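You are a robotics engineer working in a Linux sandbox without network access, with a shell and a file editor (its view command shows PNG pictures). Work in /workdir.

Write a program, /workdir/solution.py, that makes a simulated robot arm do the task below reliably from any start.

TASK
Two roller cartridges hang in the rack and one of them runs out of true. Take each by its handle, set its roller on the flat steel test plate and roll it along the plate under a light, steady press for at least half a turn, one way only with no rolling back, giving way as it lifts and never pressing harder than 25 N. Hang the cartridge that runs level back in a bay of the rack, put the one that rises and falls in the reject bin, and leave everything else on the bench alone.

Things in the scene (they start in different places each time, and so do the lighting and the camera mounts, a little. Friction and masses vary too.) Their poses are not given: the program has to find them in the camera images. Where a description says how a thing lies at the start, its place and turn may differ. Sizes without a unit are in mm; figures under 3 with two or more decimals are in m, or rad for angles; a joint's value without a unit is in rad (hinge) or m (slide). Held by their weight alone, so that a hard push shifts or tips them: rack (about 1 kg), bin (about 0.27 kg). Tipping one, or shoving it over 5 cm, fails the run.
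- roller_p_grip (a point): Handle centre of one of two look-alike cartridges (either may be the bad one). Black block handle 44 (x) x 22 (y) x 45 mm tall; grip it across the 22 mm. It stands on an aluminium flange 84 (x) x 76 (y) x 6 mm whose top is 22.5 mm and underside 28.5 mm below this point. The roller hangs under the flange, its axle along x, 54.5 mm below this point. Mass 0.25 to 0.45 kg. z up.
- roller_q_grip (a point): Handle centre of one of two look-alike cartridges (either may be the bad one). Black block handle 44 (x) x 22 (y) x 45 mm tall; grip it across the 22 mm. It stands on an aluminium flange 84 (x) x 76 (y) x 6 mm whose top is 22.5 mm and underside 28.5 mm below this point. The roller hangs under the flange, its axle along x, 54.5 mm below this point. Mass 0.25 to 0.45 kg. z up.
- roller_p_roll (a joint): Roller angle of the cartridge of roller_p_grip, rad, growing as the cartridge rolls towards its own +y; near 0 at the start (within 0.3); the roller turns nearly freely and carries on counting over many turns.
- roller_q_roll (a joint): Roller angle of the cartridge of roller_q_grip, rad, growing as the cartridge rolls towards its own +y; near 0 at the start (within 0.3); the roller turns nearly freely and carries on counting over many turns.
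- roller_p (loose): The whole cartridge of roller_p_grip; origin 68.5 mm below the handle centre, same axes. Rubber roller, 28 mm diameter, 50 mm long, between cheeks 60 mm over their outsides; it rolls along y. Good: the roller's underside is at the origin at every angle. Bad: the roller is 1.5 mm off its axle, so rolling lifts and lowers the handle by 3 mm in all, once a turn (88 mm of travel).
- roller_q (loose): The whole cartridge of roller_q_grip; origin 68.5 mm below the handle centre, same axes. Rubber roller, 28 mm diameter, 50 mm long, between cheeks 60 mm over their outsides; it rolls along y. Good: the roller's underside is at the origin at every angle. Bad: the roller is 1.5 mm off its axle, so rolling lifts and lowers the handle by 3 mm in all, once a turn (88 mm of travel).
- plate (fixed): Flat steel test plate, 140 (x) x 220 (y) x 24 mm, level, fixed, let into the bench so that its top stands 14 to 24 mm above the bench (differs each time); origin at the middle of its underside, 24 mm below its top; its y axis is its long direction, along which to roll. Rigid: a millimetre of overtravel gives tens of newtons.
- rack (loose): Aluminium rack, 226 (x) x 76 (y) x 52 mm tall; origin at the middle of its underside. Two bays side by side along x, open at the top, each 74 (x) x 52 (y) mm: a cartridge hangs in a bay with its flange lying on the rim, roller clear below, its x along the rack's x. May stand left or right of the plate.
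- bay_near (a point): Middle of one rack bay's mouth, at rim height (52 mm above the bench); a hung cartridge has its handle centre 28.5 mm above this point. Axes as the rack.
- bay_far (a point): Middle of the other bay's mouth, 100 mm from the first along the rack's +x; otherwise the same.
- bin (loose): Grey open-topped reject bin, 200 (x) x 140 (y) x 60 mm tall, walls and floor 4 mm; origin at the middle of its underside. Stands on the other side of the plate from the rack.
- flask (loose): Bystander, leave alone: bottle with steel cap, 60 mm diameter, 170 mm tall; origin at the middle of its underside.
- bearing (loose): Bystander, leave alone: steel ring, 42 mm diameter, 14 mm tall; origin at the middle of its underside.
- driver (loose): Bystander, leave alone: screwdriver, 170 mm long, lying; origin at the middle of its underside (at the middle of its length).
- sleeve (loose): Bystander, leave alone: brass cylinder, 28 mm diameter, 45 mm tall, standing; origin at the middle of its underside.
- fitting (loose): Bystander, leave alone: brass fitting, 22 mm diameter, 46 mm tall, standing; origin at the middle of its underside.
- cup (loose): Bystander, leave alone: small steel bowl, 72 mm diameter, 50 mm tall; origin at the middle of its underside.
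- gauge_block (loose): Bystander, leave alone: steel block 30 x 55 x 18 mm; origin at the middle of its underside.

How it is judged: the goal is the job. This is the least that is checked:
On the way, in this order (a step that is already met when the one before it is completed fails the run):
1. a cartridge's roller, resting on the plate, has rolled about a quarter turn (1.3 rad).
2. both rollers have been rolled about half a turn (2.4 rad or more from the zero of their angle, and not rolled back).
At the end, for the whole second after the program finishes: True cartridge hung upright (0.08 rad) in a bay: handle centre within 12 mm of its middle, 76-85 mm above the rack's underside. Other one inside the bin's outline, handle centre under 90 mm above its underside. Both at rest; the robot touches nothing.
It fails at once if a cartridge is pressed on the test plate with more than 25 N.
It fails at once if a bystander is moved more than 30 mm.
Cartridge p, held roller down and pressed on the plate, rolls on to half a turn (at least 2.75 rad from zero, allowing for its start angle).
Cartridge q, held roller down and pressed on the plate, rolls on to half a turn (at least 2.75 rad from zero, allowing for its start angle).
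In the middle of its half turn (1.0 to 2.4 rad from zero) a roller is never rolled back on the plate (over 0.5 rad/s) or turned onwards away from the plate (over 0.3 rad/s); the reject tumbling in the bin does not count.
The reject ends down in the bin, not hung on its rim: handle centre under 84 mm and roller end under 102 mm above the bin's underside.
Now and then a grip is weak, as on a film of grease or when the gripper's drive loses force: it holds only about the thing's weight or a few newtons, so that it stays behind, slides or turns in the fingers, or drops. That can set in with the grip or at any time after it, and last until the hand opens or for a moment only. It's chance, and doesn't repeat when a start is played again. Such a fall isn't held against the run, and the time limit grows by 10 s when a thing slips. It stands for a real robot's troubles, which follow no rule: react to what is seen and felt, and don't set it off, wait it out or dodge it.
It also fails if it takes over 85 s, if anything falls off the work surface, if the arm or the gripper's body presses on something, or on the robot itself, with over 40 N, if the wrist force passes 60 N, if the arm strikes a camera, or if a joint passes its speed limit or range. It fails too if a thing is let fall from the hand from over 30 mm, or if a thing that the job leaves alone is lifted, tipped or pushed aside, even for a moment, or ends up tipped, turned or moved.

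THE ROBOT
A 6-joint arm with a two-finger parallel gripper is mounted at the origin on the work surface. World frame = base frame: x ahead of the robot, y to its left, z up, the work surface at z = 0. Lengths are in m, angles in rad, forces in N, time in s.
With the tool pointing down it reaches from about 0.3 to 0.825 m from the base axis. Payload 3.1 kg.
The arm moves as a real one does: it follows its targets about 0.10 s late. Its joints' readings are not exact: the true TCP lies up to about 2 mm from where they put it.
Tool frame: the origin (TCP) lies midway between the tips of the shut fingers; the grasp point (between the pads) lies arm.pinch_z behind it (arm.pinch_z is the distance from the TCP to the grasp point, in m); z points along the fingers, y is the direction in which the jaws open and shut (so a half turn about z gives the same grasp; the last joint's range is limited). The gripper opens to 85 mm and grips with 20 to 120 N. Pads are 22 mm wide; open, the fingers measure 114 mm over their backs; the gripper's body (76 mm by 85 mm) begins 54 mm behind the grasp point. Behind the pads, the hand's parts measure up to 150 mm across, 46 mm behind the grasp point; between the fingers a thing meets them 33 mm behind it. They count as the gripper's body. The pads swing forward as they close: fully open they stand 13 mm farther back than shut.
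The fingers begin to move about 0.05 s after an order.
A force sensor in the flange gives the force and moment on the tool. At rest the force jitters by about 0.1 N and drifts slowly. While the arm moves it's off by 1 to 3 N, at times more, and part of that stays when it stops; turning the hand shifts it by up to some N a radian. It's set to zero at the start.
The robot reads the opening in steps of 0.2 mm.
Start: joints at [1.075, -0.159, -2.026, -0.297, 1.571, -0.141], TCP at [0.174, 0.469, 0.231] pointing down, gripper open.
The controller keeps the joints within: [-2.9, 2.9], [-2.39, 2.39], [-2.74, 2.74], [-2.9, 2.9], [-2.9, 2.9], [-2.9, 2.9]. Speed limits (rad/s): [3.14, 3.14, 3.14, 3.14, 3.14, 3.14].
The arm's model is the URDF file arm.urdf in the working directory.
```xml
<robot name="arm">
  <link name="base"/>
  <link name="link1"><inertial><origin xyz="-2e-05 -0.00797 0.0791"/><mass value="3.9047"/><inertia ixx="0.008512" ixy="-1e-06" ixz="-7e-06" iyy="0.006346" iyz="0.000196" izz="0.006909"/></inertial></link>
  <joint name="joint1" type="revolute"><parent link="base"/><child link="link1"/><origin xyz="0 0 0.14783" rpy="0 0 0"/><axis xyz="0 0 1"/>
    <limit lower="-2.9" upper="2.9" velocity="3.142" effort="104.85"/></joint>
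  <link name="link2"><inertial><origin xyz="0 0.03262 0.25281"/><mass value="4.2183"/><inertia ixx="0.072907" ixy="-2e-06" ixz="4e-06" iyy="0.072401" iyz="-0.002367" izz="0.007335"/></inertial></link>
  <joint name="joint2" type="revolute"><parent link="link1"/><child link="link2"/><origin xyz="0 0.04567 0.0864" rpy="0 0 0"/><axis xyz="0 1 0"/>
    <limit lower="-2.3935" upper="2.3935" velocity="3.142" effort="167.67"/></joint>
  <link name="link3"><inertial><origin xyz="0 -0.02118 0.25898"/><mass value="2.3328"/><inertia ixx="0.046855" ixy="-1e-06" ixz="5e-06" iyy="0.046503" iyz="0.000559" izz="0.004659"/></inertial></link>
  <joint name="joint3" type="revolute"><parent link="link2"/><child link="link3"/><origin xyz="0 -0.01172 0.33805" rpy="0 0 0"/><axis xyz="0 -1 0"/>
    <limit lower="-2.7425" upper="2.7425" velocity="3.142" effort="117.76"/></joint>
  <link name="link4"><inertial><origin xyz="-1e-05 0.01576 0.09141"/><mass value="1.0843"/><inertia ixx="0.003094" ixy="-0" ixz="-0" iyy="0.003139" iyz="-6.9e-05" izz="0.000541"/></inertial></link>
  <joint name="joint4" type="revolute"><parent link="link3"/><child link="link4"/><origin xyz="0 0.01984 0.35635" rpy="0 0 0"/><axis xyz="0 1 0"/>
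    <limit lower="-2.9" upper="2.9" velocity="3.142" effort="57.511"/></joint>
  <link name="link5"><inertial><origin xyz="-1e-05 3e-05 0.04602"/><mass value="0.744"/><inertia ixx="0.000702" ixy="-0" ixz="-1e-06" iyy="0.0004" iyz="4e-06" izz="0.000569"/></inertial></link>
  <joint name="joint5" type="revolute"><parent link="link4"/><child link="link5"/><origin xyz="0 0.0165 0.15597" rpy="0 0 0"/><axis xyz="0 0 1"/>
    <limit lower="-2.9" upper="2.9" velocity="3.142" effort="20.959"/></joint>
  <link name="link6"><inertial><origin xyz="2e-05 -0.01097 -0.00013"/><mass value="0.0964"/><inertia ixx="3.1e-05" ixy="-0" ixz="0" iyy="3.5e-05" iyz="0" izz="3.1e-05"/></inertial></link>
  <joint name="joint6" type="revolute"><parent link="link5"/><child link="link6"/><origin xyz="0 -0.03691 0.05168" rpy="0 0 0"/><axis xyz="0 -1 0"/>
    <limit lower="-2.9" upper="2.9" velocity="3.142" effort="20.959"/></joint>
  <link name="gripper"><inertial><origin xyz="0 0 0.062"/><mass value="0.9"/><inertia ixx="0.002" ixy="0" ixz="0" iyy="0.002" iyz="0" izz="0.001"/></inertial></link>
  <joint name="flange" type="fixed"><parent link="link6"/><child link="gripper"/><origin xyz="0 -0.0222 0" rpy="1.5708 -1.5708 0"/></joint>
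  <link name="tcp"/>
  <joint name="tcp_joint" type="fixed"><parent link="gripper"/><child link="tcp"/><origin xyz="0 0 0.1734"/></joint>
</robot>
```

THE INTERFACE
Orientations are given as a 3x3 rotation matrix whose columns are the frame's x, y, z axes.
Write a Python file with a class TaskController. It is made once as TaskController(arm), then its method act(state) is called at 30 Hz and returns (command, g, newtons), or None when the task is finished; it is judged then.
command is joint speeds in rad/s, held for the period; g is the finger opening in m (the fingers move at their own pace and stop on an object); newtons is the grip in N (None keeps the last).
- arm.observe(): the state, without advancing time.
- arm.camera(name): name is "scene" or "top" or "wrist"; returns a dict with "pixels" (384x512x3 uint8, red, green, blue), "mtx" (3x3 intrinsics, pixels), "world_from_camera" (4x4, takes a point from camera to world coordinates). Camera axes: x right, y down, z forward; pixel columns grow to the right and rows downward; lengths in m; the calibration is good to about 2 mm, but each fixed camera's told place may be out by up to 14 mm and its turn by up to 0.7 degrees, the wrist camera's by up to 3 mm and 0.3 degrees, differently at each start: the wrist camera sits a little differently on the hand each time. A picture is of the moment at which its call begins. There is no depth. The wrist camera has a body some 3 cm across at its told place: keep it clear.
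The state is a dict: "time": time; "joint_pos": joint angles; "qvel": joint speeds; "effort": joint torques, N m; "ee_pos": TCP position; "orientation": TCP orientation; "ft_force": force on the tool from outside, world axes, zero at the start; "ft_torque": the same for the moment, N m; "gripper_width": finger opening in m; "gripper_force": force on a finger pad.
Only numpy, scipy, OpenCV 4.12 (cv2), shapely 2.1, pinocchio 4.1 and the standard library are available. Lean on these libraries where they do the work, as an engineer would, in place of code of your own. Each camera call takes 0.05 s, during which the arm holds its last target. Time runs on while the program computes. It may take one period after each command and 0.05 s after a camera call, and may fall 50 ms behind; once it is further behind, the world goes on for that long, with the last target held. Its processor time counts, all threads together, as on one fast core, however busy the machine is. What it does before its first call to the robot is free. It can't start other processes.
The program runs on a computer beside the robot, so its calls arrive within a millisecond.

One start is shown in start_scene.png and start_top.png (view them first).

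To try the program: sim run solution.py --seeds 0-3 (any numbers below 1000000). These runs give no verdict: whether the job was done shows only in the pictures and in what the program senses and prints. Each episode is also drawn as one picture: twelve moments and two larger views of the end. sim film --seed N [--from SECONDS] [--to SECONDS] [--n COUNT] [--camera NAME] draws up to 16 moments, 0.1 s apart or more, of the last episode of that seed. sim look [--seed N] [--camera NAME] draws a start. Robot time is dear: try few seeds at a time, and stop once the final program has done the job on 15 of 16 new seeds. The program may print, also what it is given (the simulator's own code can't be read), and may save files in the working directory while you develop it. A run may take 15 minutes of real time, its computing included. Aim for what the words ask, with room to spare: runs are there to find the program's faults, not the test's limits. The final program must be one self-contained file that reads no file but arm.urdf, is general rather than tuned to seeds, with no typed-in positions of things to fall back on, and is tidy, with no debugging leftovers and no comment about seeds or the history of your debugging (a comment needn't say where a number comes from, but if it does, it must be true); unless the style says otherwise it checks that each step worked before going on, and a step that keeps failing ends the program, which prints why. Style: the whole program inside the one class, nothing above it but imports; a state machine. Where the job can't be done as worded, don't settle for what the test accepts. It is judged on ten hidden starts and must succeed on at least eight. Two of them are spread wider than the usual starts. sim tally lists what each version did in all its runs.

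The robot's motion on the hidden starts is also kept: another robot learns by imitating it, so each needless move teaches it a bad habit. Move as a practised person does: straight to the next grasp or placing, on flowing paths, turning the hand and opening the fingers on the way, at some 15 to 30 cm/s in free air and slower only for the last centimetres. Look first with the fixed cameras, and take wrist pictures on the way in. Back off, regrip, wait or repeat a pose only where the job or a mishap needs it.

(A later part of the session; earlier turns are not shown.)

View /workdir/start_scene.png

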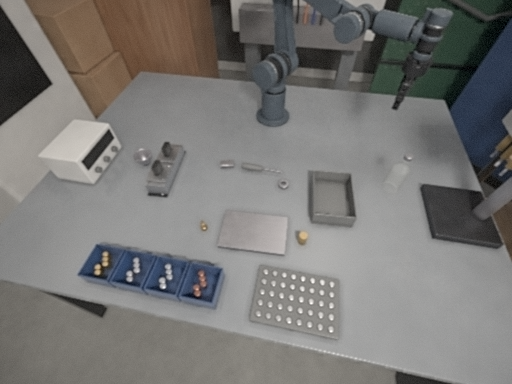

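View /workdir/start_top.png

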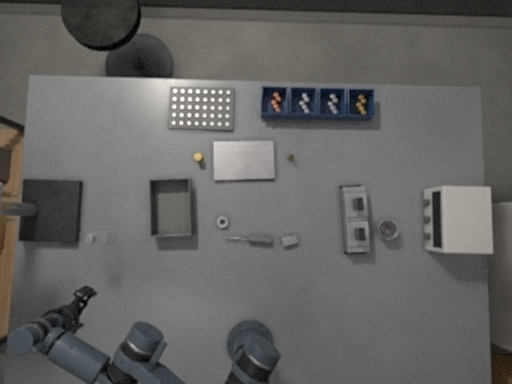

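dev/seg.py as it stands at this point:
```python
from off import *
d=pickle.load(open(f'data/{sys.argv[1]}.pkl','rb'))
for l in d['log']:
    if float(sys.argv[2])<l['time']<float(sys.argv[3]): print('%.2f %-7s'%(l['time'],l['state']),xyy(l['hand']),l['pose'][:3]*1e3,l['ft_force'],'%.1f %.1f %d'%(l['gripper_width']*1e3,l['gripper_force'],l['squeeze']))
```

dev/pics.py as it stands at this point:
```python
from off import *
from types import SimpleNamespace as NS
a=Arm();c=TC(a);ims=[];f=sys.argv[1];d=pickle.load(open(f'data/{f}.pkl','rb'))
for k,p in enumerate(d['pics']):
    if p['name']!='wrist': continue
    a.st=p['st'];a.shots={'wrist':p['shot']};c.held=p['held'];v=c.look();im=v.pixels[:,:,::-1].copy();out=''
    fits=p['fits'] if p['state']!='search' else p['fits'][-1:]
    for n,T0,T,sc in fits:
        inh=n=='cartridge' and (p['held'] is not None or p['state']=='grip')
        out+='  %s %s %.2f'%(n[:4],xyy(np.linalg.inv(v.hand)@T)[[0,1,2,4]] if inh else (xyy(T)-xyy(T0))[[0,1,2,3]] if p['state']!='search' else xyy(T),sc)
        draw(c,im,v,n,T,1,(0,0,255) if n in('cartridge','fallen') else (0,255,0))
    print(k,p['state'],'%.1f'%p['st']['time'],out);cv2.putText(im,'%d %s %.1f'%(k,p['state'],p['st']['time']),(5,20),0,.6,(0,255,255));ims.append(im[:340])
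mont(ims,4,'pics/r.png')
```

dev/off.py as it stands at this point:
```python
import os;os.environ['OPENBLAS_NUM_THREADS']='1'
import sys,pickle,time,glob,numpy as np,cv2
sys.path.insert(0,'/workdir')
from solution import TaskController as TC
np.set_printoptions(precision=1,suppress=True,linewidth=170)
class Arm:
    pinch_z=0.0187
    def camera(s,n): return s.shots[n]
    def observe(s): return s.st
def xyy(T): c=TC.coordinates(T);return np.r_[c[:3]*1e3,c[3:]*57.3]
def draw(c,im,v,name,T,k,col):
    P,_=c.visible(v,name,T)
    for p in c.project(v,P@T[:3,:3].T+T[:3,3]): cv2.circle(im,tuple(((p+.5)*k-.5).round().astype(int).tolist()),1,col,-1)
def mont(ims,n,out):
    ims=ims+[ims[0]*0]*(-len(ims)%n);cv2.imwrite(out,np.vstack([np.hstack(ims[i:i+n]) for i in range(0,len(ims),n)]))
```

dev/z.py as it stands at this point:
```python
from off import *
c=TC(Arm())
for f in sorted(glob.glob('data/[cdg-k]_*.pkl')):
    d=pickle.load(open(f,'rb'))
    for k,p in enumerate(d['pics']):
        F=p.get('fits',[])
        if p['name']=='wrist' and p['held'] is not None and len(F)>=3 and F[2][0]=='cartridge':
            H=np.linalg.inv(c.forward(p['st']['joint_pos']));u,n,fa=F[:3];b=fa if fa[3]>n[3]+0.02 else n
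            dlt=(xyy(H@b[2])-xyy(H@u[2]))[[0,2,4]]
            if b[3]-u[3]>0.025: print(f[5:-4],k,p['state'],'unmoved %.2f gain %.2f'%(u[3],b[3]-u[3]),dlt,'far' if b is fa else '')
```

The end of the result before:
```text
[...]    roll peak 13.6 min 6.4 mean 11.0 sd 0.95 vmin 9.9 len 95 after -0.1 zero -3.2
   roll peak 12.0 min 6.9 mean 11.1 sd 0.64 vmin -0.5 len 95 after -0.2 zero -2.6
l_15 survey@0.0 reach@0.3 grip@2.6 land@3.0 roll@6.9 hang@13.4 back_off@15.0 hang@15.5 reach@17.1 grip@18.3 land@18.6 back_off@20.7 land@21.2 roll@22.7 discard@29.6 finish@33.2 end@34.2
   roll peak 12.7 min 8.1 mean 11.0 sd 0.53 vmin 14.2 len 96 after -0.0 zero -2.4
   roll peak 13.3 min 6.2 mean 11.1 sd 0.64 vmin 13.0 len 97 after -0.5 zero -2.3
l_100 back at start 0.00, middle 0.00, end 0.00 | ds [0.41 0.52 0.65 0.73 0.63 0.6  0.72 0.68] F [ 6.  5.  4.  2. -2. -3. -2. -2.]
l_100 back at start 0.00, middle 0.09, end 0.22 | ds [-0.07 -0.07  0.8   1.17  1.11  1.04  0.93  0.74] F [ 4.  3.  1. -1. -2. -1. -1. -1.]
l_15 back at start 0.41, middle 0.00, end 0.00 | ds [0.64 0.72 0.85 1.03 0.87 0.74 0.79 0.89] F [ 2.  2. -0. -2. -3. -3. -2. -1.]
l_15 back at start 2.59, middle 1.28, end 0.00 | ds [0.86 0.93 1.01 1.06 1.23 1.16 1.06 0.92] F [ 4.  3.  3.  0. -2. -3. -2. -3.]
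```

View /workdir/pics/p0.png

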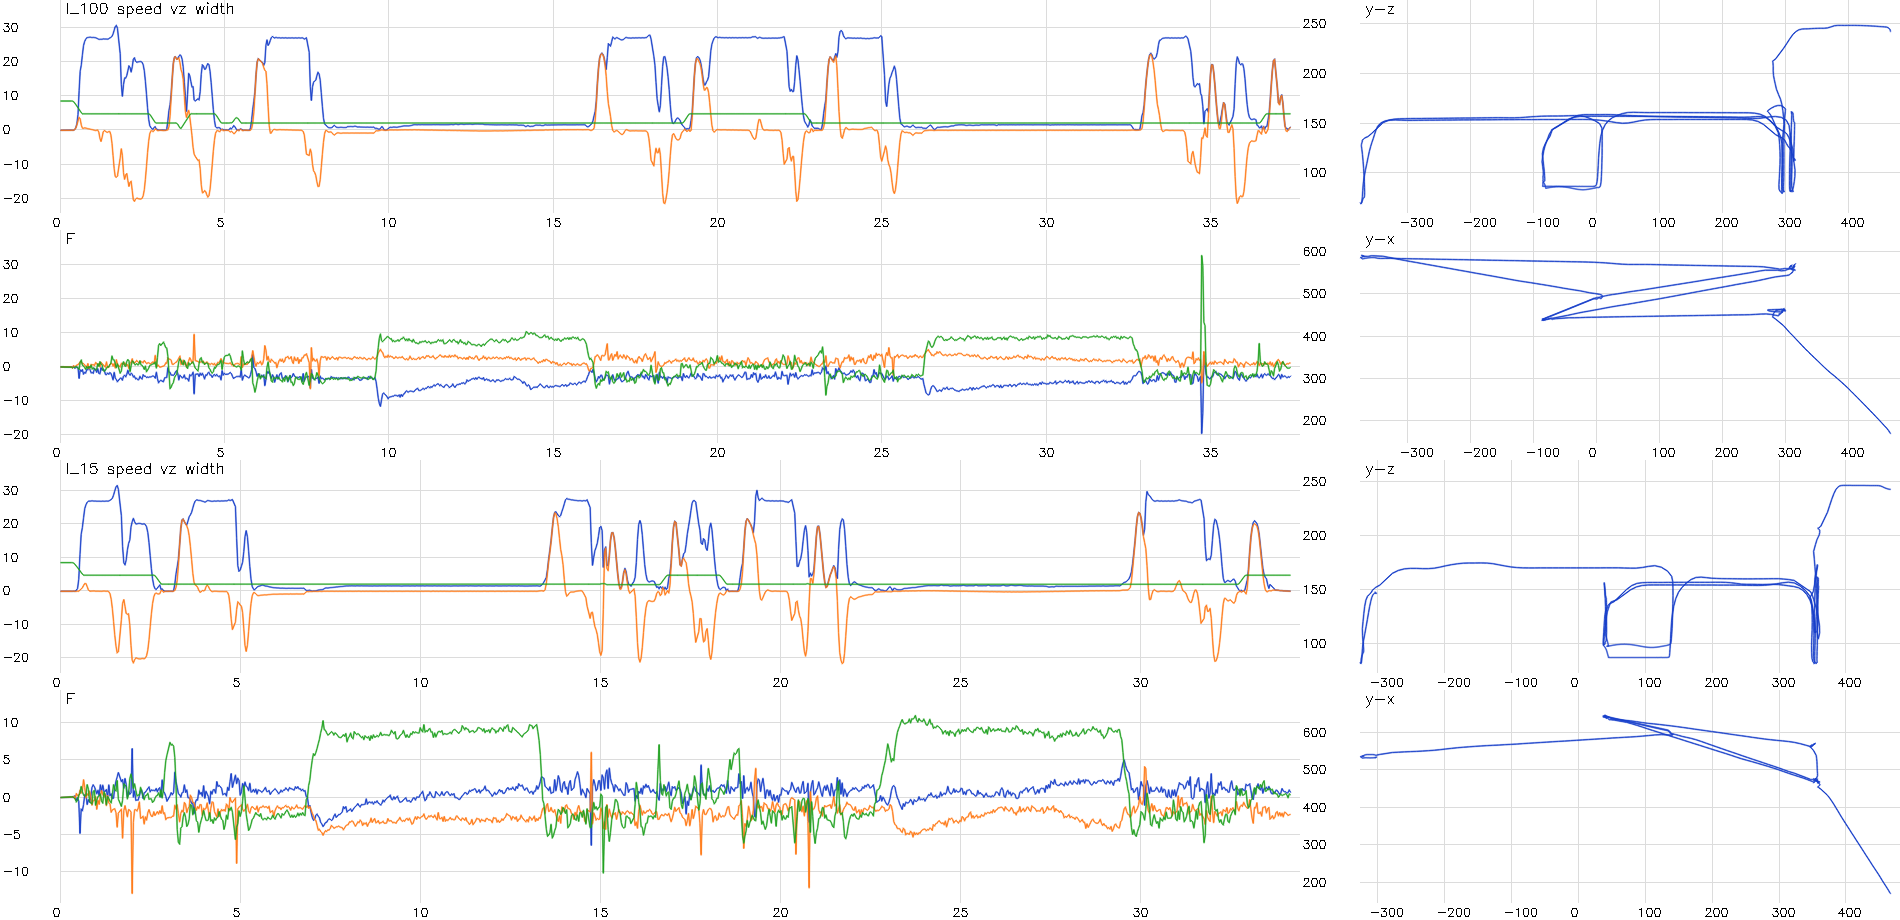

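```bash
cd /workdir && python3 dev/seg.py l_100 34.0 35.0 | cut -c1-130; python3 dev/seg.py l_100 35.6 36.5 | cut -c1-130; python3 dev/pics.py l_100
```

View /workdir/pics/r.png

```text
34.03 hang    [539.8 197.5 161.1  -7.5  -0.2  -0.3] [548.1 231.5 161.9] [-3.1  1.1 -4. ] 21.3 60.0 60
34.07 hang    [541.9 206.2 161.1  -6.4  -0.2  -0.3] [550.1 240.3 161.9] [-2.9 -0.2 -4.1] 21.3 60.0 60
34.10 hang    [543.9 214.9 161.1  -5.3  -0.2  -0.3] [552.2 249.  161.9] [-3.  1. -1.] 21.3 60.0 60
34.13 hang    [546.  223.7 161.1  -4.2  -0.2  -0.3] [554.2 257.8 161.1] [-2.1  1.1 -2.5] 21.3 60.0 60
34.17 hang    [548.1 232.4 161.1  -3.2  -0.2  -0.3] [556.3 266.6 159.1] [-2.4  0.  -1.9] 21.3 60.0 60
34.20 hang    [550.3 241.2 161.   -2.1  -0.2  -0.3] [558.3 275.1 155.8] [-3.7  0.9 -1.8] 21.3 60.0 60
34.23 hang    [552.6 250.  160.7  -1.   -0.3  -0.3] [560.1 283.  151.5] [-2.8  2.2 -2.1] 21.3 60.0 60
34.27 hang    [554.9 258.8 159.6   0.1  -0.3  -0.2] [561.8 290.  146.9] [-3.   2.8 -1.7] 21.3 60.0 60
34.30 hang    [556.8 267.3 157.2   1.1  -0.2  -0.3] [563.1 295.8 142.8] [-2.2  2.8 -0.1] 21.3 60.1 60
34.38 hang    [556.7 286.2 146.2   3.3   0.4  -0.2] [564.2 300.3 139.2] [-2.3  2.7 -5.1] 21.3 60.0 60
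34.42 hang    [555.3 292.9 143.4   4.1   0.5  -0. ] [564.9 303.5 136. ] [-5.   2.3 -3.9] 21.3 60.0 60
34.45 hang    [556.1 298.6 141.5   4.7   0.4   0.1] [565.4 305.4 132.5] [-4.8  4.4 -2.1] 21.3 60.1 60
34.48 hang    [558.1 301.9 139.3   5.1   0.3   0.1] [565.6 306.3 128.2] [-2.8  1.  -1.1] 21.3 60.0 60
34.52 hang    [559.5 304.5 136.2   5.4   0.3   0.1] [565.7 306.6 122.6] [-1.7  1.3 -1.9] 21.3 60.0 60
34.55 hang    [560.1 306.8 132.7   5.7   0.3   0.1] [565.7 306.7 116.3] [-2.5  2.4 -1.7] 21.3 60.0 60
34.58 hang    [560.5 308.9 128.7   6.    0.2   0.1] [565.7 306.7 109.6] [-2.8  2.1 -1.8] 21.3 60.0 60
34.62 hang    [561.1 310.6 124.5   6.1   0.1   0.1] [565.7 306.7 103.2] [-4.2  2.6 -2.3] 21.3 60.0 60
34.65 hang    [562.7 311.5 120.5   6.2  -0.1   0.2] [565.7 306.7  97.5] [-3.5  1.9 -2.2] 21.3 60.0 60
34.68 hang    [564.3 311.6 116.1   6.1  -0.3   0.2] [565.7 306.7  92.9] [-2.7  2.1 -0.5] 21.3 60.0 60
34.72 back_off [567.4 312.5 115.1   6.1  -1.    0.3] [567.4 312.5 115.3] [-19.5  -4.7  32.7] 21.3 64.9 60
34.75 back_off [570.4 313.9 114.6   6.2  -1.7   0.5] [567.4 312.5 116. ] [-13.5  -2.6  29.6] 21.3 64.9 60
34.78 back_off [571.3 314.5 113.6   6.3  -2.    0.5] [567.4 312.5 117.8] [ 3.5  4.5 13.1] 21.3 62.8 60
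34.82 back_off [569.5 313.3 113.8   6.3  -1.5   0.2] [567.4 312.5 121. ] [ 0.4  0.6 12.1] 21.3 62.6 60
34.85 back_off [567.9 313.1 114.    6.3  -1.2   0.1] [567.4 312.5 125.5] [-2.1  1.2 -0.4] 21.3 60.5 60
34.88 back_off [565.8 312.5 112.8   6.3  -0.7  -0. ] [567.4 312.5 131. ] [-3.   0.2 -5.4] 21.3 60.4 60
34.92 back_off [564.  312.2 112.7   6.3  -0.3  -0.1] [567.4 312.5 136.9] [-3.   0.6 -5.5] 21.3 60.3 60
34.95 back_off [563.1 312.3 115.    6.4  -0.1  -0.1] [567.4 312.5 142.6] [-3.5  1.1 -5.7] 21.3 60.3 60
34.98 back_off [563.2 312.5 119.7   6.4  -0.1  -0. ] [567.4 312.5 147.6] [-3.4  1.4 -5. ] 21.3 60.3 60
35.63 hang    [565.2 308.6 161.7   6.1  -0.3   0.1] [565.7 306.7 147.8] [-3.1  1.3 -3.1] 21.3 60.3 60
35.67 hang    [566.3 308.7 162.3   6.1  -0.5   0.2] [565.7 306.7 141.8] [-3.4  1.3 -3.2] 21.3 60.3 60
35.70 hang    [567.8 309.1 162.    6.   -0.9   0.3] [565.7 306.7 135.4] [-2.5  2.4 -0.5] 21.3 60.3 60
35.73 hang    [568.6 309.1 158.8   6.   -1.    0.3] [565.7 306.7 129.1] [-1.3  2.1  0.3] 21.3 60.3 60
35.77 hang    [568.4 308.8 152.9   6.   -0.9   0.3] [565.7 306.7 122.7] [-1.7  1.3 -0.2] 21.3 60.3 60
35.80 hang    [567.9 308.5 145.8   6.   -0.7   0.2] [565.7 306.7 116.3] [-2.9  1.4 -1.7] 21.3 60.3 60
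35.83 hang    [567.5 308.2 138.7   6.   -0.6   0.2] [565.7 306.7 109.6] [-3.6  0.  -2.7] 21.3 60.3 60
35.87 hang    [567.4 308.1 132.1   6.   -0.6   0.2] [565.7 306.7 103.2] [-3.9  0.6 -3. ] 21.3 60.3 60
35.90 hang    [567.5 308.2 125.7   6.   -0.6   0.2] [565.7 306.7  97.5] [-1.9  1.3 -1.8] 21.3 60.3 60
35.93 hang    [567.7 308.2 119.3   6.   -0.6   0.2] [565.7 306.7  92.9] [-2.2  0.9 -1.6] 21.3 60.3 60
35.97 hang    [567.7 308.1 112.8   6.   -0.6   0.2] [565.7 306.7  89.7] [-3.   0.8 -1.8] 21.3 60.3 60
36.00 hang    [567.4 308.  106.5   6.   -0.5   0.1] [565.7 306.7  87.8] [-3.2 -0.1 -3.1] 21.3 60.3 60
36.03 hang    [567.1 307.9 100.8   6.   -0.4   0.1] [565.7 306.7  86.4] [-3.8  1.  -2.9] 21.3 60.3 60
36.07 hang    [566.8 307.7  96.5   6.   -0.3   0.1] [565.7 306.7  85.5] [-4.1  1.4 -2.6] 21.3 60.3 60
36.10 hang    [566.8 307.7  93.5   6.   -0.3   0.1] [565.7 306.7  84.9] [-3.8  1.2 -3.5] 21.3 60.3 60
36.13 hang    [566.9 307.7  91.5   6.   -0.4   0.1] [565.7 306.7  84.2] [-3.4  1.1 -3.1] 21.3 60.3 60
36.17 hang    [567.  307.7  90.    6.   -0.4   0.1] [565.7 306.7  83.5] [-3.   0.6 -2.5] 21.3 60.3 60
36.20 hang    [567.  307.7  88.9   6.   -0.4   0.1] [565.7 306.7  82.9] [-3.2  0.5 -2.4] 21.3 60.3 60
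36.23 hang    [566.9 307.6  87.8   6.   -0.4   0.1] [565.7 306.7  82.2] [-2.9  0.8 -2.6] 21.3 60.3 60
36.27 hang    [566.8 307.6  86.8   6.   -0.4   0.1] [565.7 306.7  81.5] [-2.3  0.7 -2. ] 21.3 60.3 60
36.30 hang    [566.6 307.5  85.7   6.   -0.4   0.1] [565.7 306.7  80.9] [-2.7  1.2 -3. ] 21.3 60.3 60
36.33 hang    [566.5 307.4  84.7   6.   -0.3   0.1] [565.7 306.7  80.2] [-2.5  0.6 -2.1] 21.3 60.3 60
36.37 hang    [566.3 307.3  83.6   6.   -0.3   0.1] [565.7 306.7  79.5] [-2.9  1.  -2.4] 21.3 60.3 60
36.40 hang    [566.2 307.2  82.6   6.   -0.3   0.1] [565.7 306.7  78.9] [-2.1  1.6 -1.1] 21.3 60.7 60
36.43 hang    [566.5 307.4  82.7   6.   -0.4   0.1] [566.5 307.4  82.7] [-3.   1.4  1.7] 21.3 60.9 60
36.47 hang    [567.  307.5  82.6   6.   -0.5   0.1] [566.5 307.4  82.7] [-3.2  0.4  6.9] 21.3 61.6 60
2 reach 1.7   load [ 6.8 19.5  0.  -1.7] 0.48  cart [-0.5  0.   0.   1.1] 0.47
3 grip 3.0   cart [-2.7  0.  -1.3  0.1] 0.47  cart [-1.  -0.   2.2  3.6] 0.49
4 reach 4.1   cart [-6.5 -2.5  0.   0.6] 0.57
5 grip 5.0   cart [-2.6  0.  -1.   0.1] 0.50  cart [-1.1 -0.   2.5  2.9] 0.54
6 grip 5.6   cart [-1.4 -0.2  0.2 -0. ] 0.51  cart [ 0.2 -0.2  3.7  3.4] 0.54
7 land 7.5   cart [ 0.2 -0.2  3.7  3.4] 0.51  cart [ 0.9 -0.2  5.2  3.1] 0.55  cart [-2.3 -0.2 -1.9 -3. ] 0.55  plat [-3.   2.3  0.   0. ] 0.57
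8 discard 18.0   cart [ 0.2 -0.2  3.7  3.4] 0.56  cart [ 0.6 -0.2  4.2  4. ] 0.54  cart [ 0.7 -0.2  4.8  4.1] 0.54  bin [-8.2 11.2  0.   1.1] 0.53
9 reach 22.0   cart [-7.5  5.   0.   2.3] 0.58
10 grip 23.0   cart [-2.2  0.6 -1.4  0.2] 0.49  cart [-1.   0.6  0.4  3.6] 0.51
11 land 25.0   cart [-1.   0.6  0.4  3.6] 0.48  cart [0.8 0.6 4.9 3.3] 0.53  cart [1.  0.6 5.3 3.6] 0.49  plat [-0.8  0.   0.   0. ] 0.58
12 hang 34.3   cart [-1.   0.6  0.4  3.6] 0.47  cart [-1.   0.6  0.1  3.3] 0.48  cart [-1.   0.6  0.4  2.9] 0.48
13 hang 35.5   cart [-1.   0.6  0.4  3.6] 0.41  cart [-1.   0.6 -0.6  1.9] 0.48  cart [0.5 0.6 4.1 3.6] 0.44
14 hang 36.9   cart [2. 1. 0. 0.] 0.56
```

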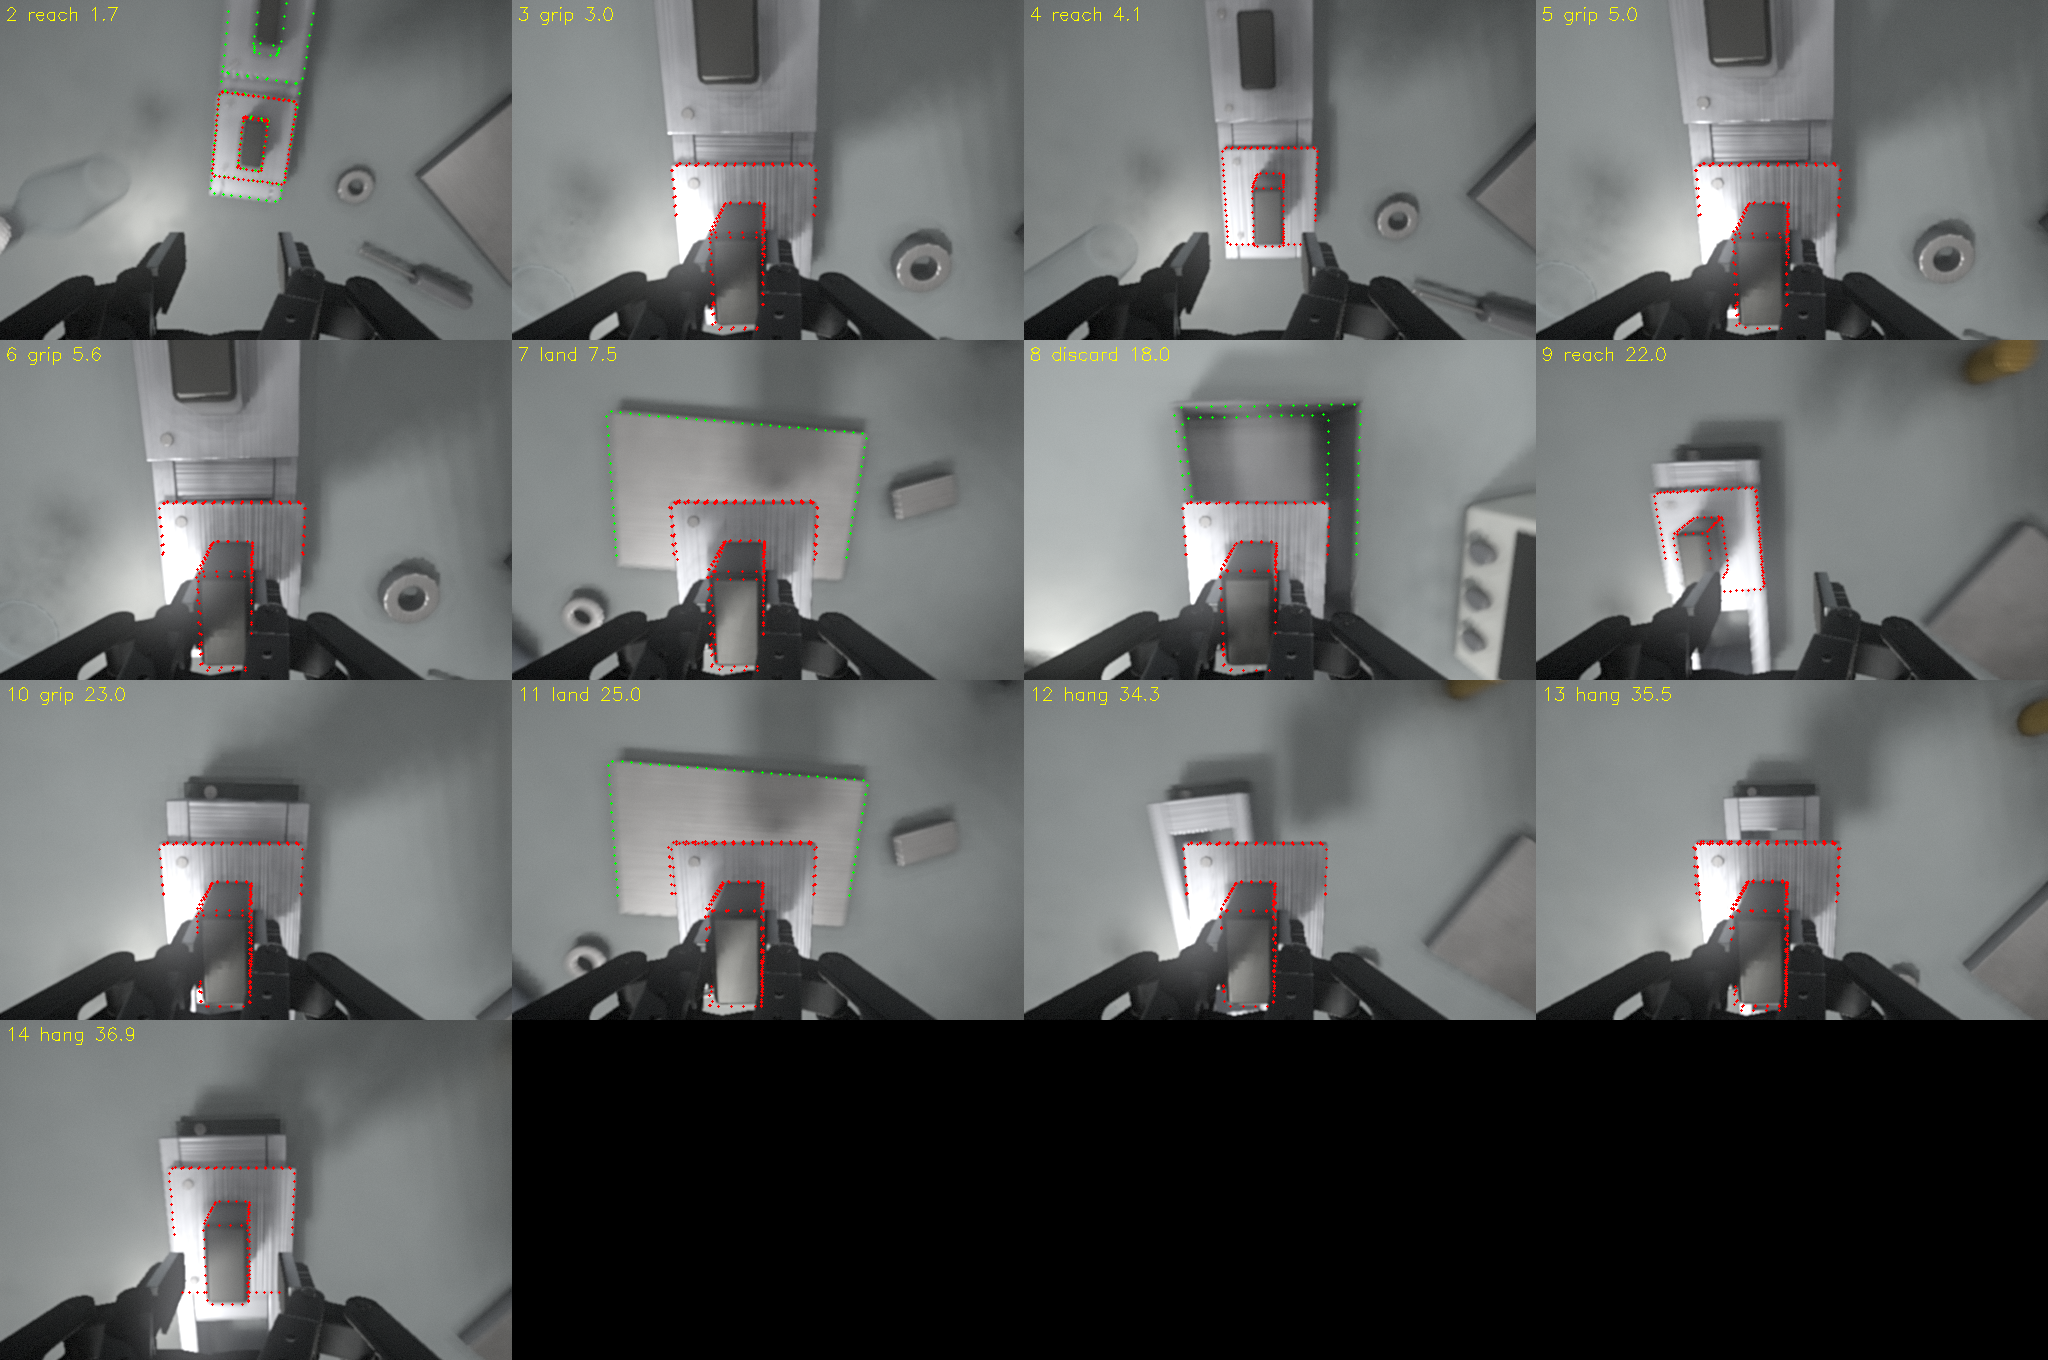

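```bash
cd /workdir && cat > dev/hang.py <<'E'
from off import *
c=TC(Arm())
for f in sys.argv[1:] or [g[5:-4] for g in sorted(glob.glob('data/[cg-z]_*.pkl'))]:
    d=pickle.load(open(f'data/{f}.pkl','rb'));L=d['log'];A=lambda k:np.array([l[k] for l in L]);t=A('time');S=A('state');H=A('hand')
    b=[0]+[i for i in range(1,len(S)) if S[i]!=S[i-1]];g=None
    for i,j in zip(b,b[1:]):
        if S[i]=='grip': g=H[j-1]
        if S[i]=='hang' and c.tilt(g)<0.1:
            k=np.arange(i+20,j);k=k[:np.argmin(H[k,2,3])+1];k=k[(H[k,2,3]<0.122)&(H[k,2,3]>0.100)]
            if not len(k): continue
            D=(np.linalg.inv(g)@H[k]@[0,0,-0.0545,1])[:,:2]*1e3;T=(np.linalg.inv(g)@np.r_[L[k[-1]]['pose'][:3],1])[:2]*1e3
            print(f,'target-pickup',T,'roller x %.1f..%.1f y %.1f..%.1f'%(D[:,0].min(),D[:,0].max(),D[:,1].min(),D[:,1].max()),'vz %.0f'%((H[k[0]+1,2,3]-H[k[0],2,3])*3e4))
E
python3 dev/hang.py; cat > dev/z.py <<'E'
from off import *
c=TC(Arm())
for f in sorted(glob.glob('data/[cg-z]_*.pkl')):
    d=pickle.load(open(f,'rb'));P=d['pics'];out=''
    for p,q in zip(P,P[1:]):
        if p['state']=='reach' and q['state']=='grip' and p['fits'][-1][0]=='cartridge':
            seen=p['fits'][-1][2][:2,3];got=q['fits'][0][2][:2,3];v=(c.jacobian(p['st']['joint_pos'])@p['st']['qvel'])[:2]
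            out+='  err %s v %s'%((seen-got)*1e3,v*100)
    print(f[5:-4],out)
E
python3 dev/z.py
```

```text
c_10 target-pickup [-0.4 -0.1] roller x -0.2..0.2 y -3.1..-2.0 vz -215
c_11 target-pickup [ 2.9 -0.4] roller x 5.2..5.4 y 0.6..1.4 vz -206
c_12 target-pickup [0.1 0.8] roller x -0.6..0.2 y -4.0..-3.2 vz -213
c_13 target-pickup [0.3 0.7] roller x 1.4..1.7 y 0.5..2.0 vz -211
c_6 target-pickup [-0.1  1.3] roller x -0.4..-0.1 y 3.3..4.2 vz -211
c_7 target-pickup [0.7 1.6] roller x 1.8..1.8 y -0.5..0.9 vz -207
c_8 target-pickup [ 1.6 -0.5] roller x 2.6..2.8 y 1.4..2.5 vz -200
c_9 target-pickup [ 0.7 -0.6] roller x 1.3..2.2 y 1.7..2.2 vz -213
g_14 target-pickup [0.6 2.5] roller x -0.6..0.7 y 6.1..7.3 vz -201
g_15 target-pickup [ 0.7 -1.7] roller x -4.8..-1.9 y 2.3..3.7 vz -196
g_16 target-pickup [-1.4 -0.8] roller x 2.3..4.2 y -0.9..-0.6 vz -208
i_17 target-pickup [-255.8  -32.9] roller x -298.7..-298.5 y -24.0..-23.3 vz -197
i_17 target-pickup [ 1.  -2.4] roller x -0.4..1.9 y -1.9..-0.7 vz -195
i_18 target-pickup [-233.8  -42.9] roller x -275.8..-275.5 y -42.2..-40.6 vz -139
j_19 target-pickup [ 0.9 -2.9] roller x 1.5..3.2 y -1.8..0.6 vz -173
j_20 target-pickup [-0.4  0.1] roller x -1.9..-1.1 y 4.3..6.8 vz -193
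k_100 target-pickup [ 4.  -4.3] roller x 2.6..3.7 y -2.4..-0.8 vz -205
l_100 target-pickup [ 7.4 -5. ] roller x 5.1..6.9 y 0.4..0.4 vz -132
l_100 target-pickup [ 7.4 -5. ] roller x 9.2..10.1 y -3.9..-3.6 vz -196
l_15 target-pickup [ 4.4 -0.8] roller x 1.4..4.3 y -2.5..-0.5 vz -61
c_10   err [-0.4  0.4] v [ 10.3 -24. ]  err [ 1.1 -1.7] v [25.4  2.9]
c_11   err [ 2.3 -1.3] v [18.9 -3.8]  err [3.2 1.5] v [26.1 -2.8]
c_12   err [-0.3  0.3] v [ 12.5 -23.3]  err [ 0.5 -1.1] v [25.1 -2. ]
c_13   err [0.9 0.7] v [ 11.4 -24.4]  err [1.1 0.7] v [25.6 -4.5]
c_6   err [1.  1.2] v [24.7 -8.8]  err [1.1 0.5] v [26.4 -2. ]
c_7   err [0.1 1.1] v [ 12.3 -22.9]  err [0.5 0.6] v [24.8  2.8]
c_8   err [ 0.6 -0. ] v [ 20.9 -14.7]  err [ 1.1 -2.2] v [26.1 -0.8]
c_9   err [1.3 0.5] v [ 22.7 -12.8]  err [1.5 1.3] v [26.   2.1]
g_14   err [-0.1  1.5] v [ 17.4 -19.2]  err [-0.1  1.4] v [-5.9 26.8]
g_15   err [ 1.5 -2.8] v [ 22.6 -10. ]  err [ 2.4 -0.1] v [24.7 -2.2]
g_16   err [-0.3 -0.5] v [  5.6 -23.4]  err [ 0.8 -0.3] v [23.8  4.7]
h_17   err [ 0.4 -0.8] v [ 20.9 -13.1]
h_18   err [ 1.4 -2.1] v [ 16.3 -18.9]
i_17   err [ 0.4 -0.8] v [ 20.9 -13.1]  err [-0.4  0.2] v [0.3 3.6]  err [0.9 0.6] v [25.1 -1.1]
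i_18   err [ 1.3 -0.4] v [ 16.4 -18.9]  err [ 0.7 -1.1] v [5.6 9.2]
j_19   err [ 1.1 -1.6] v [ 16.  -20.3]  err [ 0.  -0.4] v [-6.3 25.1]
j_20   err [-0.5 -0.5] v [ 16.2 -20.2]  err [ 1.1 -2.1] v [24.1  3.7]  err [ 0.2 -0. ] v [ 0.  -0.4]
k_100   err [ 2.3 -0.5] v [ 23.4 -13.6]  err [1.2 2.2] v [-2.1 25.8]
l_100   err [ 2.3 -0.5] v [ 23.4 -13.6]  err [1.7 0.2] v [ 7.8 -1.7]  err [0.6 1. ] v [-1.9 26.2]
l_15   err [ 1.5 -2.6] v [ 22.5 -10. ]  err [ 1.4 -1.9] v [22.7 -2.1]
```

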